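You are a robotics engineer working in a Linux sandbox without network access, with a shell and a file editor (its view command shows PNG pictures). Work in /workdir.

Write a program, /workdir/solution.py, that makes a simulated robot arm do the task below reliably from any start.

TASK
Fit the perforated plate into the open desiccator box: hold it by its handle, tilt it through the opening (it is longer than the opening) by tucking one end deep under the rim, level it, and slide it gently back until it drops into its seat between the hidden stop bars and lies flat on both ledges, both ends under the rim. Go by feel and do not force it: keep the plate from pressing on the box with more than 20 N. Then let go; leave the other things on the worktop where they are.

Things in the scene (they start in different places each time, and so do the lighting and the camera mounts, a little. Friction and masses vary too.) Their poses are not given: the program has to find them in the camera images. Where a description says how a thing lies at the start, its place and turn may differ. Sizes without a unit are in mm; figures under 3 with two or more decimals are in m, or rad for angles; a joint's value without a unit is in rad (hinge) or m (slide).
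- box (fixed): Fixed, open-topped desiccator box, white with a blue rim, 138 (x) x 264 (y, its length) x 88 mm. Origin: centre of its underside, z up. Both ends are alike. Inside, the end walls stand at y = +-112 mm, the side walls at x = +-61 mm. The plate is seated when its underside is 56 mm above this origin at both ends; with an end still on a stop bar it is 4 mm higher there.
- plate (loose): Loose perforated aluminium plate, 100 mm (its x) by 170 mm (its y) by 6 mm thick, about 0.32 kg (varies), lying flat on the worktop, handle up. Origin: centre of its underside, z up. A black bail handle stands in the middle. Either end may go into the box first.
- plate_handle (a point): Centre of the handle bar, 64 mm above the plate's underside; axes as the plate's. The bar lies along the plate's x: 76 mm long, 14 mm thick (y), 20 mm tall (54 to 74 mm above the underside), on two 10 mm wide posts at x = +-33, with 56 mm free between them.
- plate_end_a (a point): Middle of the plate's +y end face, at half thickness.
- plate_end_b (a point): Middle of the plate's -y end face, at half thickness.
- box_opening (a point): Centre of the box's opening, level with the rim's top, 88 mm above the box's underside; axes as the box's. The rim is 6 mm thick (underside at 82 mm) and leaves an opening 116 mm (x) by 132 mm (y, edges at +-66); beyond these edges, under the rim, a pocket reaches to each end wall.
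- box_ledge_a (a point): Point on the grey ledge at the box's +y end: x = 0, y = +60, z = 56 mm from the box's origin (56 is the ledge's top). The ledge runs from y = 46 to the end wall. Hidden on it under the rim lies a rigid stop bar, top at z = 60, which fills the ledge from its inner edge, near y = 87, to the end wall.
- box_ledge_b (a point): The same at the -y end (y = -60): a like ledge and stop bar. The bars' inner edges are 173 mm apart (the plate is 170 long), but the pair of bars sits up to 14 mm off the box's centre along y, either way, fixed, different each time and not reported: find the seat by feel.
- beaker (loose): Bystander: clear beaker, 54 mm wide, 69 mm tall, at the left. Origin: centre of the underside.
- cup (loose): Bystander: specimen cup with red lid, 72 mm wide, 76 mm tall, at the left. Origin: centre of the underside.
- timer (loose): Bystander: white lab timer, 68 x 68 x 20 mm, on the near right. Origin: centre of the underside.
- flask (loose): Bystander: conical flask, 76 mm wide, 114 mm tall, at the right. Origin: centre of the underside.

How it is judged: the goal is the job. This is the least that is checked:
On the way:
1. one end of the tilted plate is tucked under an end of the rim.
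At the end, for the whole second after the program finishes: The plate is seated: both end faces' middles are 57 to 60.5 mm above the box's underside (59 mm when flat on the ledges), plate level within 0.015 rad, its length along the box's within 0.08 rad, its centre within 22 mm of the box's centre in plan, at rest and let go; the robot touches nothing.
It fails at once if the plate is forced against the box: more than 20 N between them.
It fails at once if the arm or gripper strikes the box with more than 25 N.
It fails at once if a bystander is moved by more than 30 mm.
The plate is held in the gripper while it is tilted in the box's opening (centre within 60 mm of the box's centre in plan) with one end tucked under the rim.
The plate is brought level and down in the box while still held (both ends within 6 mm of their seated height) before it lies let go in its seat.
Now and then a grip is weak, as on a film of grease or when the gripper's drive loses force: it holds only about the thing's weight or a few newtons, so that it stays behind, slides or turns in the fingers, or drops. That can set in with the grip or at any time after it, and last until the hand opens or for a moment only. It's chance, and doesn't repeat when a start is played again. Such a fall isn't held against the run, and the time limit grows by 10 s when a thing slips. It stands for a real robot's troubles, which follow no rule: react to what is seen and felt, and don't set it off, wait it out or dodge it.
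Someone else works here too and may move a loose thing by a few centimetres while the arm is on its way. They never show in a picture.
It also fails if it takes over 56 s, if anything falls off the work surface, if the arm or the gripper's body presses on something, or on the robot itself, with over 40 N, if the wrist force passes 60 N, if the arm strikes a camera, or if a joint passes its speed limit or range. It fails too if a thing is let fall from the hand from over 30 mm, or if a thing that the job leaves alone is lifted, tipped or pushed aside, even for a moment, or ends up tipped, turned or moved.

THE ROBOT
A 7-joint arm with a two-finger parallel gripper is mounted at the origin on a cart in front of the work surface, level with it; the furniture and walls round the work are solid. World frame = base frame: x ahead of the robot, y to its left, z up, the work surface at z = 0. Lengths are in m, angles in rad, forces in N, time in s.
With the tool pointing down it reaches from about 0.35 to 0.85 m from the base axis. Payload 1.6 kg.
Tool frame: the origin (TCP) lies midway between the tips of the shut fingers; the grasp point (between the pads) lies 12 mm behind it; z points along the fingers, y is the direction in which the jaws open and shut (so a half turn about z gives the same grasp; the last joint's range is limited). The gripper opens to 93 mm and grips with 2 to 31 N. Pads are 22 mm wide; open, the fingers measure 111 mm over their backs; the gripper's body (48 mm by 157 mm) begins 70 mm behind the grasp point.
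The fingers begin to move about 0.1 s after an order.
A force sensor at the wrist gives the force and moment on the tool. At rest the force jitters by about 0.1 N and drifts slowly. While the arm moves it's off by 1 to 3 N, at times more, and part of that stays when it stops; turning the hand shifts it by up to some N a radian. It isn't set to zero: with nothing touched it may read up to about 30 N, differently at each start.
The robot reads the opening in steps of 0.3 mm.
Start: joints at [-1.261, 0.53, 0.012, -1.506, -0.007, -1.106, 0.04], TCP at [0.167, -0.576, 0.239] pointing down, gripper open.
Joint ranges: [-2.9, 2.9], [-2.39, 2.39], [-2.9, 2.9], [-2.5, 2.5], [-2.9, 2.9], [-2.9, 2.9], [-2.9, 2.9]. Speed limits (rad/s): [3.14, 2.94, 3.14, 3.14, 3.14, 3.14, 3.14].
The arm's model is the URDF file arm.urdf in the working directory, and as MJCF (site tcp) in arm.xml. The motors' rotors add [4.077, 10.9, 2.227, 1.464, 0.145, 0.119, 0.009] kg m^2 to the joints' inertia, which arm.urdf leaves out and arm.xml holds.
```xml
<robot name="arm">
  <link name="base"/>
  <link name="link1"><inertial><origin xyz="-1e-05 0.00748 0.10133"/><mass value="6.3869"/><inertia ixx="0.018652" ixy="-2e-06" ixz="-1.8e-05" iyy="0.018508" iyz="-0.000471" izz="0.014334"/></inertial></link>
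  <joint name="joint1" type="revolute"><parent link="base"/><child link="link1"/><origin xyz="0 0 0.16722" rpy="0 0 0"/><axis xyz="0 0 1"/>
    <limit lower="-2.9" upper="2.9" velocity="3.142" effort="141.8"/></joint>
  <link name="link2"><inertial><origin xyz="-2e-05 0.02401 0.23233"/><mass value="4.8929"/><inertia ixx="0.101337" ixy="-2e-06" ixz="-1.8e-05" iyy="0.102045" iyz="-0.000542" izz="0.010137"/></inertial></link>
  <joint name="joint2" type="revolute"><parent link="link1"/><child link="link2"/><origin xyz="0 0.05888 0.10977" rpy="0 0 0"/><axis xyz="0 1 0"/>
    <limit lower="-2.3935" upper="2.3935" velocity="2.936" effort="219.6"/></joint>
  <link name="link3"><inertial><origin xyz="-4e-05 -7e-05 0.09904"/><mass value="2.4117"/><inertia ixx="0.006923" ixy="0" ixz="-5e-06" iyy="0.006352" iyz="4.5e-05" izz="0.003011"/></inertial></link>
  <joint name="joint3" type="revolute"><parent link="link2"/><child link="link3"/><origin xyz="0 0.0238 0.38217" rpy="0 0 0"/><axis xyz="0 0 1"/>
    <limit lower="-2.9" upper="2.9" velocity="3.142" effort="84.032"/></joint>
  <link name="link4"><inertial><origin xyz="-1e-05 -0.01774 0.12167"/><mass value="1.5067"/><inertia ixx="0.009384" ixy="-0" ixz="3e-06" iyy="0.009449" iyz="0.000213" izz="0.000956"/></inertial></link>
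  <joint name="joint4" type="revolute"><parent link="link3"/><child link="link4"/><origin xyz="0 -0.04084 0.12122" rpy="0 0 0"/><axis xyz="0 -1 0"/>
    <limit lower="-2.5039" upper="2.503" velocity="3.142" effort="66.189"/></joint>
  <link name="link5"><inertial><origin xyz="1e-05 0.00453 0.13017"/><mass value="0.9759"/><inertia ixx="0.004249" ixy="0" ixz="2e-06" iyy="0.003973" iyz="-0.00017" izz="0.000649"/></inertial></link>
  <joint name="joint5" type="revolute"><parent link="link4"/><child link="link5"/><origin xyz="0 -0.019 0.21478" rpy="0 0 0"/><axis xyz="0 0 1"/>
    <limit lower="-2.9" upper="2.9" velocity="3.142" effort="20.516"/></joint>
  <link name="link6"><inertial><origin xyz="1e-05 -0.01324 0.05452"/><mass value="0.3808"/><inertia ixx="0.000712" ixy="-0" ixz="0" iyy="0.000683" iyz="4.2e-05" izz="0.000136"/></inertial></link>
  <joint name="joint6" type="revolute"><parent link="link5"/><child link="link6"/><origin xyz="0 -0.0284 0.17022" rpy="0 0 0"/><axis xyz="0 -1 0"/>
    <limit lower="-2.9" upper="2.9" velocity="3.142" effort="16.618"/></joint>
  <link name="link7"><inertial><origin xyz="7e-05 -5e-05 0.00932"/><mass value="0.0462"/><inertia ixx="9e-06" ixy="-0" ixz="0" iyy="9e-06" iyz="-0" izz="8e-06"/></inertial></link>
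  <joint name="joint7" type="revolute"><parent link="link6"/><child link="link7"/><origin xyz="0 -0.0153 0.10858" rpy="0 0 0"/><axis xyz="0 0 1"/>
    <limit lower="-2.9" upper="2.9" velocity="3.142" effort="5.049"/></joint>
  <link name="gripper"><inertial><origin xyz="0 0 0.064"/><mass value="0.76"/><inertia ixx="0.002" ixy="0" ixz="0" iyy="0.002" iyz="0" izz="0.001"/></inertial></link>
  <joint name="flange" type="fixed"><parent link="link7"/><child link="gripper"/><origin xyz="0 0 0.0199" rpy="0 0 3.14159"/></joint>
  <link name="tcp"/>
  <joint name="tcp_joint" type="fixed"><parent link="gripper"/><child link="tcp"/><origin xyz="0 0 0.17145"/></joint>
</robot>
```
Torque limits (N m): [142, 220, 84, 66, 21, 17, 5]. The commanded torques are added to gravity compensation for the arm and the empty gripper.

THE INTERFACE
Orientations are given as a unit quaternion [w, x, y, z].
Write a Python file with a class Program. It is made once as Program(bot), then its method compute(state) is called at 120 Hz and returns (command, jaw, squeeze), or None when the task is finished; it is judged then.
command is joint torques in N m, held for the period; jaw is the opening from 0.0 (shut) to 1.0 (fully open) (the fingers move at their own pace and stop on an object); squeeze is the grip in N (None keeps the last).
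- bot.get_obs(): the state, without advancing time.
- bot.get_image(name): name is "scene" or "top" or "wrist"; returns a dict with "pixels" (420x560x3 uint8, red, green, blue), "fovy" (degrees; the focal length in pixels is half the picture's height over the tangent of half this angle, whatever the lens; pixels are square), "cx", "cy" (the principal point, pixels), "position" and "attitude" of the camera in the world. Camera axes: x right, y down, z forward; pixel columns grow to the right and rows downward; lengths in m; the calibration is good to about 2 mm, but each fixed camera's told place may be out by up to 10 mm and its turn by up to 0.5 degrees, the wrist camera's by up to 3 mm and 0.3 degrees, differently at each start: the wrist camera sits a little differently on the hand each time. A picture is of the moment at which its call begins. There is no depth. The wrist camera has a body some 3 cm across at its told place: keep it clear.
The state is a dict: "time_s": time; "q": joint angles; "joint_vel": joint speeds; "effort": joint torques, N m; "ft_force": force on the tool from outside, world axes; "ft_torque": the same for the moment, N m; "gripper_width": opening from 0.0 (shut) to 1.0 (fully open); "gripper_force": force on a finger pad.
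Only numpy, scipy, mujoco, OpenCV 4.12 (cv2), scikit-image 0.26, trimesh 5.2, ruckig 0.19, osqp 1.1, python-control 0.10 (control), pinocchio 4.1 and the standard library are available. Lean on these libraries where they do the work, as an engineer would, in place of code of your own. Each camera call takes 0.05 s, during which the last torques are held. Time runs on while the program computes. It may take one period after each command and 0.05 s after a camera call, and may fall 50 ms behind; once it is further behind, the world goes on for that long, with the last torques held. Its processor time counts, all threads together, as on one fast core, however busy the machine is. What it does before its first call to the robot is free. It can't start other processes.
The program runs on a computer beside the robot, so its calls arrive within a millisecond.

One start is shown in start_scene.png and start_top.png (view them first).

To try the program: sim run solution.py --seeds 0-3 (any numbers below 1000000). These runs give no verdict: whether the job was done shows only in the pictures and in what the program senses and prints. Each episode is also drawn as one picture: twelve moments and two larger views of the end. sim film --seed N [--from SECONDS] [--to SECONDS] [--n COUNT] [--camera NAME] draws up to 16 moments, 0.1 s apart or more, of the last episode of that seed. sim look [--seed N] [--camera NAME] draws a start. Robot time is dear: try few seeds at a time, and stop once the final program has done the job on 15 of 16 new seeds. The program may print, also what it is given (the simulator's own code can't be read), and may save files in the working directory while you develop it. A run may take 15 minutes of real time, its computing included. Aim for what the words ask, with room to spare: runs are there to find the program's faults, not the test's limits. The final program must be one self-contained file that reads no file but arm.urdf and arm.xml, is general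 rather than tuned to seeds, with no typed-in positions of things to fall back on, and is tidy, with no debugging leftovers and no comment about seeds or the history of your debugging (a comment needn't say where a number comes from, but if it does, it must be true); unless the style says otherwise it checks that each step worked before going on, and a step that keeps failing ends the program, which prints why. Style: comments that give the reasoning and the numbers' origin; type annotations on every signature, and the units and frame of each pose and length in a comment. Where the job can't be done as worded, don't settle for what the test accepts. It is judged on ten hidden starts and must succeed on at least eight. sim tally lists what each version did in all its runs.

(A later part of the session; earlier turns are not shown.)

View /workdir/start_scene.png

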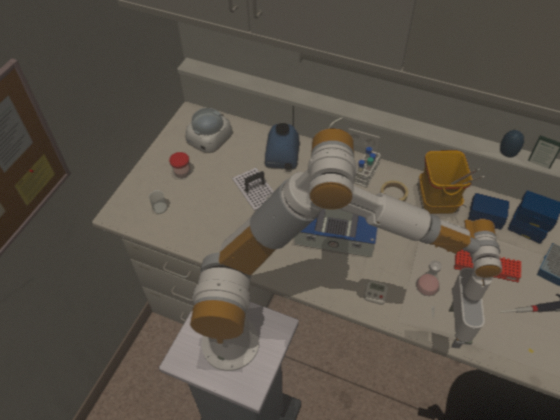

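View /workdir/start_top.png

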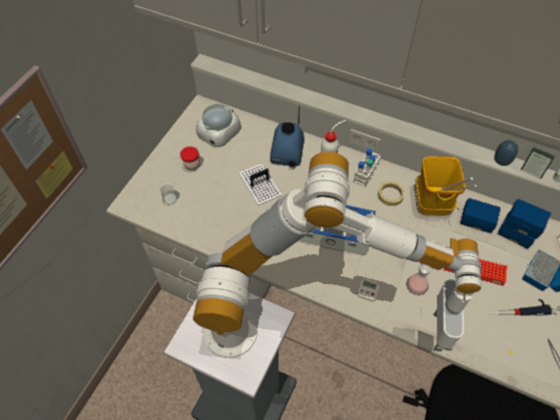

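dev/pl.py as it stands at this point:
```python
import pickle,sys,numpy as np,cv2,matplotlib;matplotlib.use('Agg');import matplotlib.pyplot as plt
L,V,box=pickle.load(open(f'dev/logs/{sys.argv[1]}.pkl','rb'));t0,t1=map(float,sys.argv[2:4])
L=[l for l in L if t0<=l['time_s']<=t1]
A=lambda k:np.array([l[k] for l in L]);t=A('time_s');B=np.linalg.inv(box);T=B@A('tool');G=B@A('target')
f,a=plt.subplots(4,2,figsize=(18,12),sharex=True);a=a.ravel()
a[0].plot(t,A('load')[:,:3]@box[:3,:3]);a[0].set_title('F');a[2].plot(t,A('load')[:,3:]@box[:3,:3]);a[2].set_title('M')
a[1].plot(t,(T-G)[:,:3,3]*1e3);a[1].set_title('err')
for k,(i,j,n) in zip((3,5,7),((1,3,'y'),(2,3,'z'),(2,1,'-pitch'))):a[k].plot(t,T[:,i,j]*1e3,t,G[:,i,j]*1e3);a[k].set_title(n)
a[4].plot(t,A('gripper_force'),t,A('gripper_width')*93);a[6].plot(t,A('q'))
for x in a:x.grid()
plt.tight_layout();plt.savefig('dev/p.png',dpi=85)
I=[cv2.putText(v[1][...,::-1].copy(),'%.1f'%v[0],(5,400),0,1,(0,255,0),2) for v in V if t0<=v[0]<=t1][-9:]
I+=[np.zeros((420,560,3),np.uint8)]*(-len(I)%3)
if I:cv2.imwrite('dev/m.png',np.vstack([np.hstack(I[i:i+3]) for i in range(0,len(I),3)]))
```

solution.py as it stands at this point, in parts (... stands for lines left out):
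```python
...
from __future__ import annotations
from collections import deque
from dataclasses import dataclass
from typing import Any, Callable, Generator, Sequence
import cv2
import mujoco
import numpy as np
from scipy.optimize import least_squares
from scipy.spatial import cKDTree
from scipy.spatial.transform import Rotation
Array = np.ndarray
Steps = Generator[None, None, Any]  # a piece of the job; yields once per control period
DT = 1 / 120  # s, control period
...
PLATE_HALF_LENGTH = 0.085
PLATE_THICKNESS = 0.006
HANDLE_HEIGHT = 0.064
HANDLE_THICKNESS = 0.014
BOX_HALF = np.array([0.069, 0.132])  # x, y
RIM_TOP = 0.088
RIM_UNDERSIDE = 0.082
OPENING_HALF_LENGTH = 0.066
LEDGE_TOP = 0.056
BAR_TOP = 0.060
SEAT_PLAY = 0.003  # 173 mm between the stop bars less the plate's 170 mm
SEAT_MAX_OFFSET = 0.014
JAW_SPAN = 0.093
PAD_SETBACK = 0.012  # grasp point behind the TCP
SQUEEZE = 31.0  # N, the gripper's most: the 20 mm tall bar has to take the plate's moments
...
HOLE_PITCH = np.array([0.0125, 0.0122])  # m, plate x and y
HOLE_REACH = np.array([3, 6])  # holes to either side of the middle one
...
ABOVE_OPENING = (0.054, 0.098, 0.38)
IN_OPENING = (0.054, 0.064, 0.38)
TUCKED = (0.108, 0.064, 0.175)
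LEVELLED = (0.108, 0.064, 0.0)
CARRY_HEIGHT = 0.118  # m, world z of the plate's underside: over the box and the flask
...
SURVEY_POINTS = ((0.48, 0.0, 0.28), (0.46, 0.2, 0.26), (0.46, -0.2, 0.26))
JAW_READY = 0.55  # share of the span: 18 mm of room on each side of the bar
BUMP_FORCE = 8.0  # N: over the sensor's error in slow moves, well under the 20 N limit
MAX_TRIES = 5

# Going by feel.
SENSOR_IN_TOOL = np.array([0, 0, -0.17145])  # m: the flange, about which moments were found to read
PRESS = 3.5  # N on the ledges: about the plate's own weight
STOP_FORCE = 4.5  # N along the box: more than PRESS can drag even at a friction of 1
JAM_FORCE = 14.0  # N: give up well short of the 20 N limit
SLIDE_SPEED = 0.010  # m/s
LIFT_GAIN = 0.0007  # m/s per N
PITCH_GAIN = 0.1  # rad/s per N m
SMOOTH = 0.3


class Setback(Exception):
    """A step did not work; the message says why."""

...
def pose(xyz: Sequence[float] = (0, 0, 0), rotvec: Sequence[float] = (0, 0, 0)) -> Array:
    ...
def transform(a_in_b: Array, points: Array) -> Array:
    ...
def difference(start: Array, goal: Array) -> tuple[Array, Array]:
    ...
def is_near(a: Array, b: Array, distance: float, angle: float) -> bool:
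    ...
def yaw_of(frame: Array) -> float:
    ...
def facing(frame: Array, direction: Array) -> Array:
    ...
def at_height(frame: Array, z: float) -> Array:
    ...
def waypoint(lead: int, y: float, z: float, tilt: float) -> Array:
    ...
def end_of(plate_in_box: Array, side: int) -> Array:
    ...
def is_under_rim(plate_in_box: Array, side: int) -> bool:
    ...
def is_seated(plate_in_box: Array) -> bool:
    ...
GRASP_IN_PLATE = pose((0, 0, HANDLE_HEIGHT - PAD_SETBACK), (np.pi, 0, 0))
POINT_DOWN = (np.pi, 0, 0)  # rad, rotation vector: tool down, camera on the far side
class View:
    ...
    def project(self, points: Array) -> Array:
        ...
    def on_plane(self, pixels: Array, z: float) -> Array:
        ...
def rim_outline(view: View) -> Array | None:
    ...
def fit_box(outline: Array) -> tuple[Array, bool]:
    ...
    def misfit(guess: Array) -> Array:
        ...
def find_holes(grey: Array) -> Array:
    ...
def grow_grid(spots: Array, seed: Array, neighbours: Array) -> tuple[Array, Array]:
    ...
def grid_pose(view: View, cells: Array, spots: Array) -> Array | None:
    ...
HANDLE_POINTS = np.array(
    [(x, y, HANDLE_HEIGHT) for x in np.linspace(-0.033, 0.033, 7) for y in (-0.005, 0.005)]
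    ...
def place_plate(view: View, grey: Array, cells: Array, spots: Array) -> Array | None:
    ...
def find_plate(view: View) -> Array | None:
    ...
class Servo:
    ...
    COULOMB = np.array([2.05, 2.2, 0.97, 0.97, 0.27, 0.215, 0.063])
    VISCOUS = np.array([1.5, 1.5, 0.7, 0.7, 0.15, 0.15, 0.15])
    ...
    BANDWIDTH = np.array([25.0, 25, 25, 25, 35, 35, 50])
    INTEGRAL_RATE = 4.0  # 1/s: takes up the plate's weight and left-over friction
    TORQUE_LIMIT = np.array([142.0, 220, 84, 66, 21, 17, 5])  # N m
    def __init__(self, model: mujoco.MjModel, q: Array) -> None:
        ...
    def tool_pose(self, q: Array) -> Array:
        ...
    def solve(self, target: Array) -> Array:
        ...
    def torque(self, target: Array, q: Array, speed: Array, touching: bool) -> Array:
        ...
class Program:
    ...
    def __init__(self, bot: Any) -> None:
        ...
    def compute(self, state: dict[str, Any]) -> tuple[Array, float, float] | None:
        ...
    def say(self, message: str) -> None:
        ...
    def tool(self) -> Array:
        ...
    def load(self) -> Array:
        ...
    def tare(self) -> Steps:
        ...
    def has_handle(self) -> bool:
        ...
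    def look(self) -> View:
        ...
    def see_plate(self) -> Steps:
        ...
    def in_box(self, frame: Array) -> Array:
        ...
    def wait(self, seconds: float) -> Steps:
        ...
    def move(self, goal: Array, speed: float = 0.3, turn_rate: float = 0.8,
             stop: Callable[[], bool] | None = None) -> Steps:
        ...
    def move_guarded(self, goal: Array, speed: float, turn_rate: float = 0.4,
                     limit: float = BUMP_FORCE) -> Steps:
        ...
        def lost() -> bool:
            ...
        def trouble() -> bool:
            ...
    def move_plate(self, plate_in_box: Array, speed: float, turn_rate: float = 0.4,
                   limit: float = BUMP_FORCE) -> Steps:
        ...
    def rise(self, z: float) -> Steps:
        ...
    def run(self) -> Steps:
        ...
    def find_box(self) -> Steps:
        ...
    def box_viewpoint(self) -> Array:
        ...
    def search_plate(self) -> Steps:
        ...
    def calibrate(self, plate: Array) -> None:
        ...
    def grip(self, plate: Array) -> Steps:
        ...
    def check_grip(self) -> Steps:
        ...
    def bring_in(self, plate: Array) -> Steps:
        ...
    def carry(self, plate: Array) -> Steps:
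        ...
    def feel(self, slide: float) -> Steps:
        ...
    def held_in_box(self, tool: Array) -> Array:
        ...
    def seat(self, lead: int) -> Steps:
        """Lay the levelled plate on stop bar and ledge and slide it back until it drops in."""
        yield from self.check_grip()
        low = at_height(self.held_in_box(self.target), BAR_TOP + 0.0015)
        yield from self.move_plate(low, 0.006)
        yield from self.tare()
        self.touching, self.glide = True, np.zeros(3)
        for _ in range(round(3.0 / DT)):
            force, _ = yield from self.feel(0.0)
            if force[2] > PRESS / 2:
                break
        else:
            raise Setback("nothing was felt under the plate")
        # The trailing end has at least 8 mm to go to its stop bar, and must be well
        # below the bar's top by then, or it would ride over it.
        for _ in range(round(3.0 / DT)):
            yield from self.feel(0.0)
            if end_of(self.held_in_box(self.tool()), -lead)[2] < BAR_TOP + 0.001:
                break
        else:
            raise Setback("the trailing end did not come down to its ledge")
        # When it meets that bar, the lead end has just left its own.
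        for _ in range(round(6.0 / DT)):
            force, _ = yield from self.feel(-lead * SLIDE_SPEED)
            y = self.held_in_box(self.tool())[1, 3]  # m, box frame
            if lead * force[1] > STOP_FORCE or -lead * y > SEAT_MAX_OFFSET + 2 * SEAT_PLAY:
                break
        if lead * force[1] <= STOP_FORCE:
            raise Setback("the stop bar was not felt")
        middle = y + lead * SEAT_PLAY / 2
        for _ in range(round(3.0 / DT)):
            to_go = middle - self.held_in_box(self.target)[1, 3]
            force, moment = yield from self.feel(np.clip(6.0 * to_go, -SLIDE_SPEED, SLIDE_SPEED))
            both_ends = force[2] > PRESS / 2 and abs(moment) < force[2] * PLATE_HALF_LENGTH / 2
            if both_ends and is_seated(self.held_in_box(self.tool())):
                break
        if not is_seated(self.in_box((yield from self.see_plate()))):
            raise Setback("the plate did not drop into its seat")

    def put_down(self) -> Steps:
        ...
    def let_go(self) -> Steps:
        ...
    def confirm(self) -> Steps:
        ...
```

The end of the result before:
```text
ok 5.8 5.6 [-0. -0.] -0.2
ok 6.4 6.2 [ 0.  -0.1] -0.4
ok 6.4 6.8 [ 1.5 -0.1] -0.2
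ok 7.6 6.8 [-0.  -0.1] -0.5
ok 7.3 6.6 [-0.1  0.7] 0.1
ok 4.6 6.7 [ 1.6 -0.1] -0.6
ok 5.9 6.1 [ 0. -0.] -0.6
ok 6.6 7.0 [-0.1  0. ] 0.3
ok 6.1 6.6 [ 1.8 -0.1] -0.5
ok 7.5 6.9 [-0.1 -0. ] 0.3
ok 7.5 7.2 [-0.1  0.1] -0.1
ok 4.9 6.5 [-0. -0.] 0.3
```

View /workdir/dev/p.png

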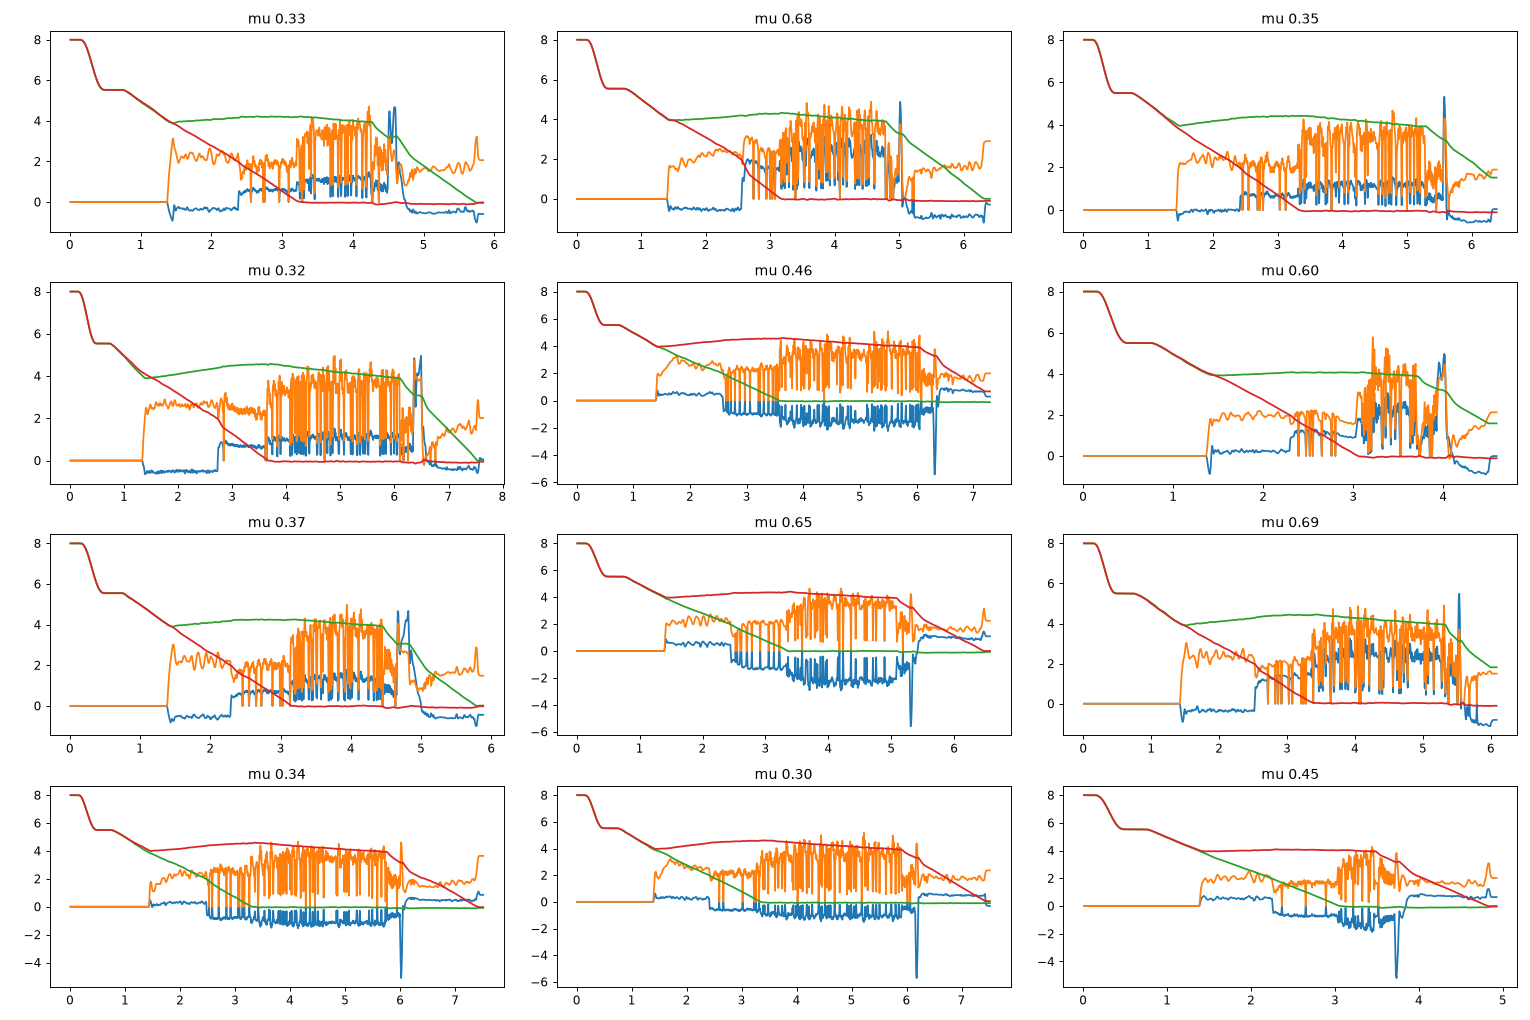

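```bash
cd /workdir; python - <<'E'
s=open('solution.py').read()
s=s.replace('''            if end_of(self.held_in_box(self.tool()), -lead)[2] < BAR_TOP + 0.001:
''','''            underside = end_of(self.held_in_box(self.tool()), -lead)[2] - PLATE_THICKNESS / 2
            if underside < (BAR_TOP + LEDGE_TOP) / 2:
''')
s=s.replace('''        middle = y + lead * SEAT_PLAY / 2
''','''        middle, settled = y + lead * SEAT_PLAY / 2, 0.0
''')
s=s.replace('''            if both_ends and is_seated(self.held_in_box(self.tool())):
''','''            settled = settled + DT if both_ends and is_seated(self.held_in_box(self.tool())) else 0
            if settled > 0.12:
''')
s=s.replace("LIFT_GAIN = 0.0007","LIFT_GAIN = 0.001").replace("PITCH_GAIN = 0.1 ","PITCH_GAIN = 0.15 ")
open('solution.py','w').write(s)
E
python dev/mock.py LIFT_GAIN=.002 PITCH_GAIN=.3; python dev/mock.py;cat solution.py dev/tail.py > dev/t.py; sim run dev/t.py --seeds 1-4
```

```text
ok 4.4 7.2 [-0.1 -0.1] -0.2
ok 4.5 7.8 [-0.  -0.1] -1.0
ok 5.1 7.9 [-0.  -0.1] -0.5
ok 5.7 7.1 [-0.  -0.1] -0.8
ok 7.5 8.2 [-0.1 -0.1] 0.1
ok 3.7 10.0 [ 0.  -0.1] -1.0
ok 4.4 7.4 [-0.  -0.1] -0.5
ok 7.1 9.1 [-0.1 -0. ] -0.2
ok 5.0 7.2 [-0.  -0.1] -0.8
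ok 5.5 7.4 [-0.1 -0. ] 0.6
ok 5.7 8.3 [-0.1 -0. ] 0.2
ok 4.3 8.5 [-0. -0.] 0.1
ok 5.0 5.6 [-0. -0.] -0.2
ok 5.5 7.3 [-0.  -0.1] -0.6
ok 6.1 7.2 [-0.  -0.1] -0.2
ok 6.7 6.7 [-0. -0.] -0.5
ok 6.7 6.0 [-0.1 -0.1] 0.2
ok 4.4 6.4 [-0.  -0.1] -0.5
ok 5.1 5.9 [-0.  -0.1] -0.6
ok 5.7 6.4 [-0.1  0. ] 0.3
ok 5.9 8.1 [-0.  -0.1] -0.4
ok 6.5 6.5 [-0.1 -0. ] 0.2
ok 6.7 6.1 [-0.1 -0. ] -0.0
ok 4.2 6.0 [-0.1 -0. ] 0.4
seed 1: ran (11.36 s, 0.07 s of it while the program computed)
  peaks (forces smoothed over 0.04 s; joint_speed as a share of its limit): {'wrist_N': 1.16, 'joint_speed': 0.48}
  printed:
     10.0 s: giving up: the box was not found
    dev/logs/123029.pkl box [0.3747 0.2182] 0.31585544372493723
seed 2: ran (31.75 s, 0.16 s of it while the program computed)
  peaks (forces smoothed over 0.04 s; joint_speed as a share of its limit): {'wrist_N': 4.27, 'joint_speed': 0.48}; upsets: ['plate was moved 19 mm at 3.8 s']
  printed:
      4.4 s: grip/see_plate/see_pla box [-44.1 315.6  -0.6] [-0.003 -0.    -0.068] hand [ 17.8  -1.6 -69.6] [-0.003  0.002  0.   ] gf 0.0 w 51.2
      5.0 s: grip/see_plate/see_pla box [-44.1 315.7  -0.6] [-0.002 -0.001 -0.068] hand [ -0.1   0.  -32.2] [ 0.002 -0.001 -0.   ] gf 0.0 w 51.2
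      5.9 s: grip/see_plate/see_pla box [-44.1 315.7  -0.6] [-0.002 -0.001 -0.068] hand [ 0.1 -0.1 -0.1] [-0.001  0.    -0.   ] gf 0.0 w 51.2
      6.5 s: grip/see_plate/see_pla box [-44.  314.8   0. ] [ 0.     0.    -0.068] hand [ 0.  -0.8  0.6] [ 0.001  0.002 -0.001] gf 31.0 w 13.9
      6.8 s: bring_in/carry/check_g box [-44.3 314.4   9.8] [-0.002  0.002 -0.068] hand [ 0.  -0.9  0.5] [ 0.001  0.003 -0.001] gf 31.0 w 13.9
      7.8 s: bring_in/carry/check_g box [-44.4 314.7 114.2] [-0.     0.009 -0.069] hand [-0.4 -0.9 -3.2] [ 0.     0.012 -0.001] gf 31.0 w 13.9
      7.8 s: try 1: the plate slid in the fingers
     14.6 s: grip/see_plate/see_pla box [-44.1 314.8  -0. ] [ 0.001  0.    -0.068] hand [  0.1  -0.1 -32. ] [ 0.     0.001 -0.001] gf 0.0 w 51.2
     15.5 s: grip/see_plate/see_pla box [-44.1 314.8  -0. ] [ 0.001  0.    -0.068] hand [-0.  -0.  -0.1] [-0. -0.  0.] gf 0.0 w 51.2
     16.1 s: grip/see_plate/see_pla box [-44.1 313.9   0. ] [ 0.     0.    -0.069] hand [ 0.  -1.  -0.1] [-0.001 -0.    -0.001] gf 31.0 w 13.9
     16.4 s: bring_in/carry/check_g box [-44.5 313.6   9.8] [ 0.001  0.001 -0.069] hand [-0.  -0.9 -0.1] [ 0.     0.    -0.001] gf 31.0 w 13.9
     17.4 s: bring_in/carry/check_g box [-44.  313.7 117.9] [ 0.     0.    -0.069] hand [ 0.  -1.  -0.1] [ 0.     0.    -0.001] gf 31.0 w 13.9
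     19.0 s: bring_in/carry/check_g box [ -0.    0.3 118. ] [ 0.    -0.    -0.001] hand [-0.  -0.9 -0. ] [ 0.     0.    -0.001] gf 31.0 w 13.9
     21.4 s: bring_in/check_grip/se box [  0.  -24.7  95.5] [-0.379 -0.001  0.001] hand [-0.  -0.8 -0. ] [ 0.001 -0.    -0.   ] gf 31.0 w 13.9
     23.1 s: bring_in/check_grip/se box [-0.2 24.2 78.8] [-0.175  0.    -0.   ] hand [-0.  -0.9  0. ] [ 0.001 -0.001 -0.   ] gf 31.0 w 13.9
     24.6 s: seat/check_grip/see_pl box [-0.2 22.9 63.9] [-0.001  0.001 -0.001] hand [-0.1 -0.9 -0. ] [ 0.     0.    -0.001] gf 31.0 w 13.9
     29.3 s: seat/see_plate/see_pla box [ 0.2  4.1 56. ] [0.001 0.    0.001] hand [-0.  -0.9 -0. ] [-0.001 -0.    -0.001] gf 31.0 w 13.9
     30.3 s: confirm/see_plate/see_ box [ 0.1  4.2 55.9] [0.001 0.001 0.   ] hand [  0.   -1.  -59.8] [-0.     0.     0.001] gf 0.0 w 51.2
     30.3 s: seated: ends 59.0 and 58.8 mm up, centre (0.1, 4.2) mm, turned 0.000 rad
    dev/logs/47998.pkl box [ 0.5113 -0.1337] -0.2884447009604375
seed 3: ran (25.12 s, 0.1 s of it while the program computed)
  peaks (forces smoothed over 0.04 s; joint_speed as a share of its limit): {'wrist_N': 4.39, 'joint_speed': 0.72}; upsets: ['plate was moved 25 mm at 4.4 s']
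  printed:
      5.4 s: grip/see_plate/see_pla box [ -38.1 -371.4    1.1] [0.003 0.003 1.141] hand [ 14.6  19.4 -69.6] [0.002 0.005 0.002] gf 0.0 w 51.2
      6.0 s: grip/see_plate/see_pla box [ -38.  -371.4    1. ] [0.003 0.001 1.141] hand [ -0.1  -0.2 -32. ] [-0.001 -0.001  0.   ] gf 0.0 w 51.2
      7.0 s: grip/see_plate/see_pla box [ -37.9 -371.4    1.1] [0.002 0.003 1.141] hand [-0.  -0.1  0. ] [0.    0.002 0.001] gf 0.0 w 51.2
      7.5 s: grip/see_plate/see_pla box [ -37.7 -371.3   -0. ] [-0.     0.     1.141] hand [ 0.  -0.3 -1.1] [-0.003  0.001  0.   ] gf 31.0 w 13.9
      7.8 s: bring_in/carry/check_g box [ -38.3 -371.3    9.8] [0.002 0.002 1.144] hand [-0.  -0.2 -1.1] [-0.001  0.001  0.001] gf 31.0 w 13.9
      8.8 s: bring_in/carry/check_g box [ -37.8 -371.4  117.9] [-0.     0.     1.141] hand [ 0.  -0.2 -1.1] [-0.001  0.001  0.001] gf 31.0 w 13.9
     10.7 s: bring_in/carry/check_g box [ -0.1  -0.2 118. ] [-0.    -0.     0.001] hand [-0.1 -0.3 -1.1] [-0.001  0.     0.001] gf 31.0 w 13.9
     13.0 s: bring_in/check_grip/se box [ -0.  -24.7  95.5] [-0.379  0.001  0.   ] hand [-0.1 -0.2 -1.1] [0.    0.001 0.001] gf 31.0 w 13.9
     14.7 s: bring_in/check_grip/se box [ 0.  24.2 78.8] [-0.177 -0.001  0.   ] hand [-0.1 -0.2 -1.2] [-0.002  0.     0.001] gf 31.0 w 13.9
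     16.3 s: seat/check_grip/see_pl box [-0.  22.9 64. ] [-0.001  0.001  0.   ] hand [-0.1 -0.3 -1.2] [-0.002  0.001  0.001] gf 31.0 w 13.9
     22.7 s: seat/see_plate/see_pla box [  0.1 -11.5  55.9] [-0.     0.001  0.001] hand [-0.1 -0.3 -1.1] [-0.002  0.001  0.001] gf 31.0 w 13.9
     23.7 s: confirm/see_plate/see_ box [  0.1 -11.5  55.9] [-0.    -0.001  0.001] hand [ -0.1  -0.6 -61. ] [-0.002 -0.001  0.002] gf 0.0 w 51.2
     23.7 s: seated: ends 58.9 and 59.0 mm up, centre (0.1, -11.5) mm, turned 0.001 rad
    dev/logs/7259.pkl box [0.5387 0.2212] 0.05829658155610725
seed 4: ran (23.02 s, 0.11 s of it while the program computed)
  peaks (forces smoothed over 0.04 s; joint_speed as a share of its limit): {'wrist_N': 4.19, 'joint_speed': 0.48}
  printed:
      4.6 s: grip/see_plate/see_pla box [-56.7 378.5  -2.6] [ 0.002 -0.     0.661] hand [  1.   -0.8 -70.3] [-0.001 -0.     0.001] gf 0.0 w 51.2
      5.2 s: grip/see_plate/see_pla box [-56.6 378.5  -2.6] [0.002 0.001 0.661] hand [  0.   -0.2 -32.1] [ 0.001  0.002 -0.002] gf 0.0 w 51.2
      6.1 s: grip/see_plate/see_pla box [-56.5 378.5  -2.5] [0.001 0.002 0.661] hand [ 0.  0. -0.] [ 0.  0. -0.] gf 0.0 w 51.2
      6.6 s: grip/see_plate/see_pla box [-56.5 378.4  -0. ] [ 0.    -0.     0.663] hand [ 0.  -0.4  2.5] [-0.002 -0.001  0.002] gf 31.0 w 13.9
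      7.0 s: bring_in/carry/check_g box [-57.  378.2   9.7] [0.    0.001 0.661] hand [ 0.  -0.4  2.5] [-0.002 -0.001  0.002] gf 31.0 w 13.9
      8.0 s: bring_in/carry/check_g box [-56.4 378.3 117.9] [-0.001 -0.     0.662] hand [ 0.  -0.4  2.5] [-0.002 -0.001  0.002] gf 31.0 w 13.9
      9.9 s: bring_in/carry/check_g box [  0.1   0.2 118. ] [ 0. -0. -0.] hand [ 0.  -0.4  2.5] [-0.002 -0.001  0.002] gf 31.0 w 13.9
     12.2 s: bring_in/check_grip/se box [  0.  -24.7  95.5] [-0.379  0.     0.   ] hand [ 0.  -0.3  2.5] [-0.001 -0.     0.002] gf 31.0 w 13.9
     14.0 s: bring_in/check_grip/se box [-0.2 24.2 78.8] [-0.176 -0.001  0.   ] hand [ 0.1 -0.3  2.6] [-0.002 -0.002  0.002] gf 31.0 w 13.9
     15.5 s: seat/check_grip/see_pl box [ 0.1 23.  64.1] [ 0.     0.002 -0.001] hand [ 0.  -0.4  2.6] [-0.002 -0.     0.002] gf 31.0 w 13.9
     20.6 s: seat/see_plate/see_pla box [ 0.4  0.6 56. ] [ 0.    -0.001  0.001] hand [ 0.1 -0.4  2.6] [-0.003 -0.002  0.002] gf 31.0 w 13.9
     21.6 s: confirm/see_plate/see_ box [ 0.4  0.6 56. ] [0.    0.    0.001] hand [  0.4  -0.6 -57.1] [-0.002 -0.002  0.004] gf 0.0 w 51.2
     21.6 s: seated: ends 59.0 and 59.0 mm up, centre (0.4, 0.6) mm, turned 0.001 rad
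    dev/logs/26428.pkl box [ 0.4908 -0.096 ] -0.29055529163954674
seed 1 drawn, picture: /workdir/pics/film_7_1.png
seed 2 drawn, picture: /workdir/pics/film_7_2.png
seed 3 drawn, picture: /workdir/pics/film_7_3.png
seed 4 drawn, picture: /workdir/pics/film_7_4.png
4 run
```

```bash
cd /workdir; python dev/pl.py 123029 0 27; cp dev/m.png dev/m1.png; python dev/pl.py 47998 6 31
```

View /workdir/dev/m1.png

View /workdir/dev/p.png

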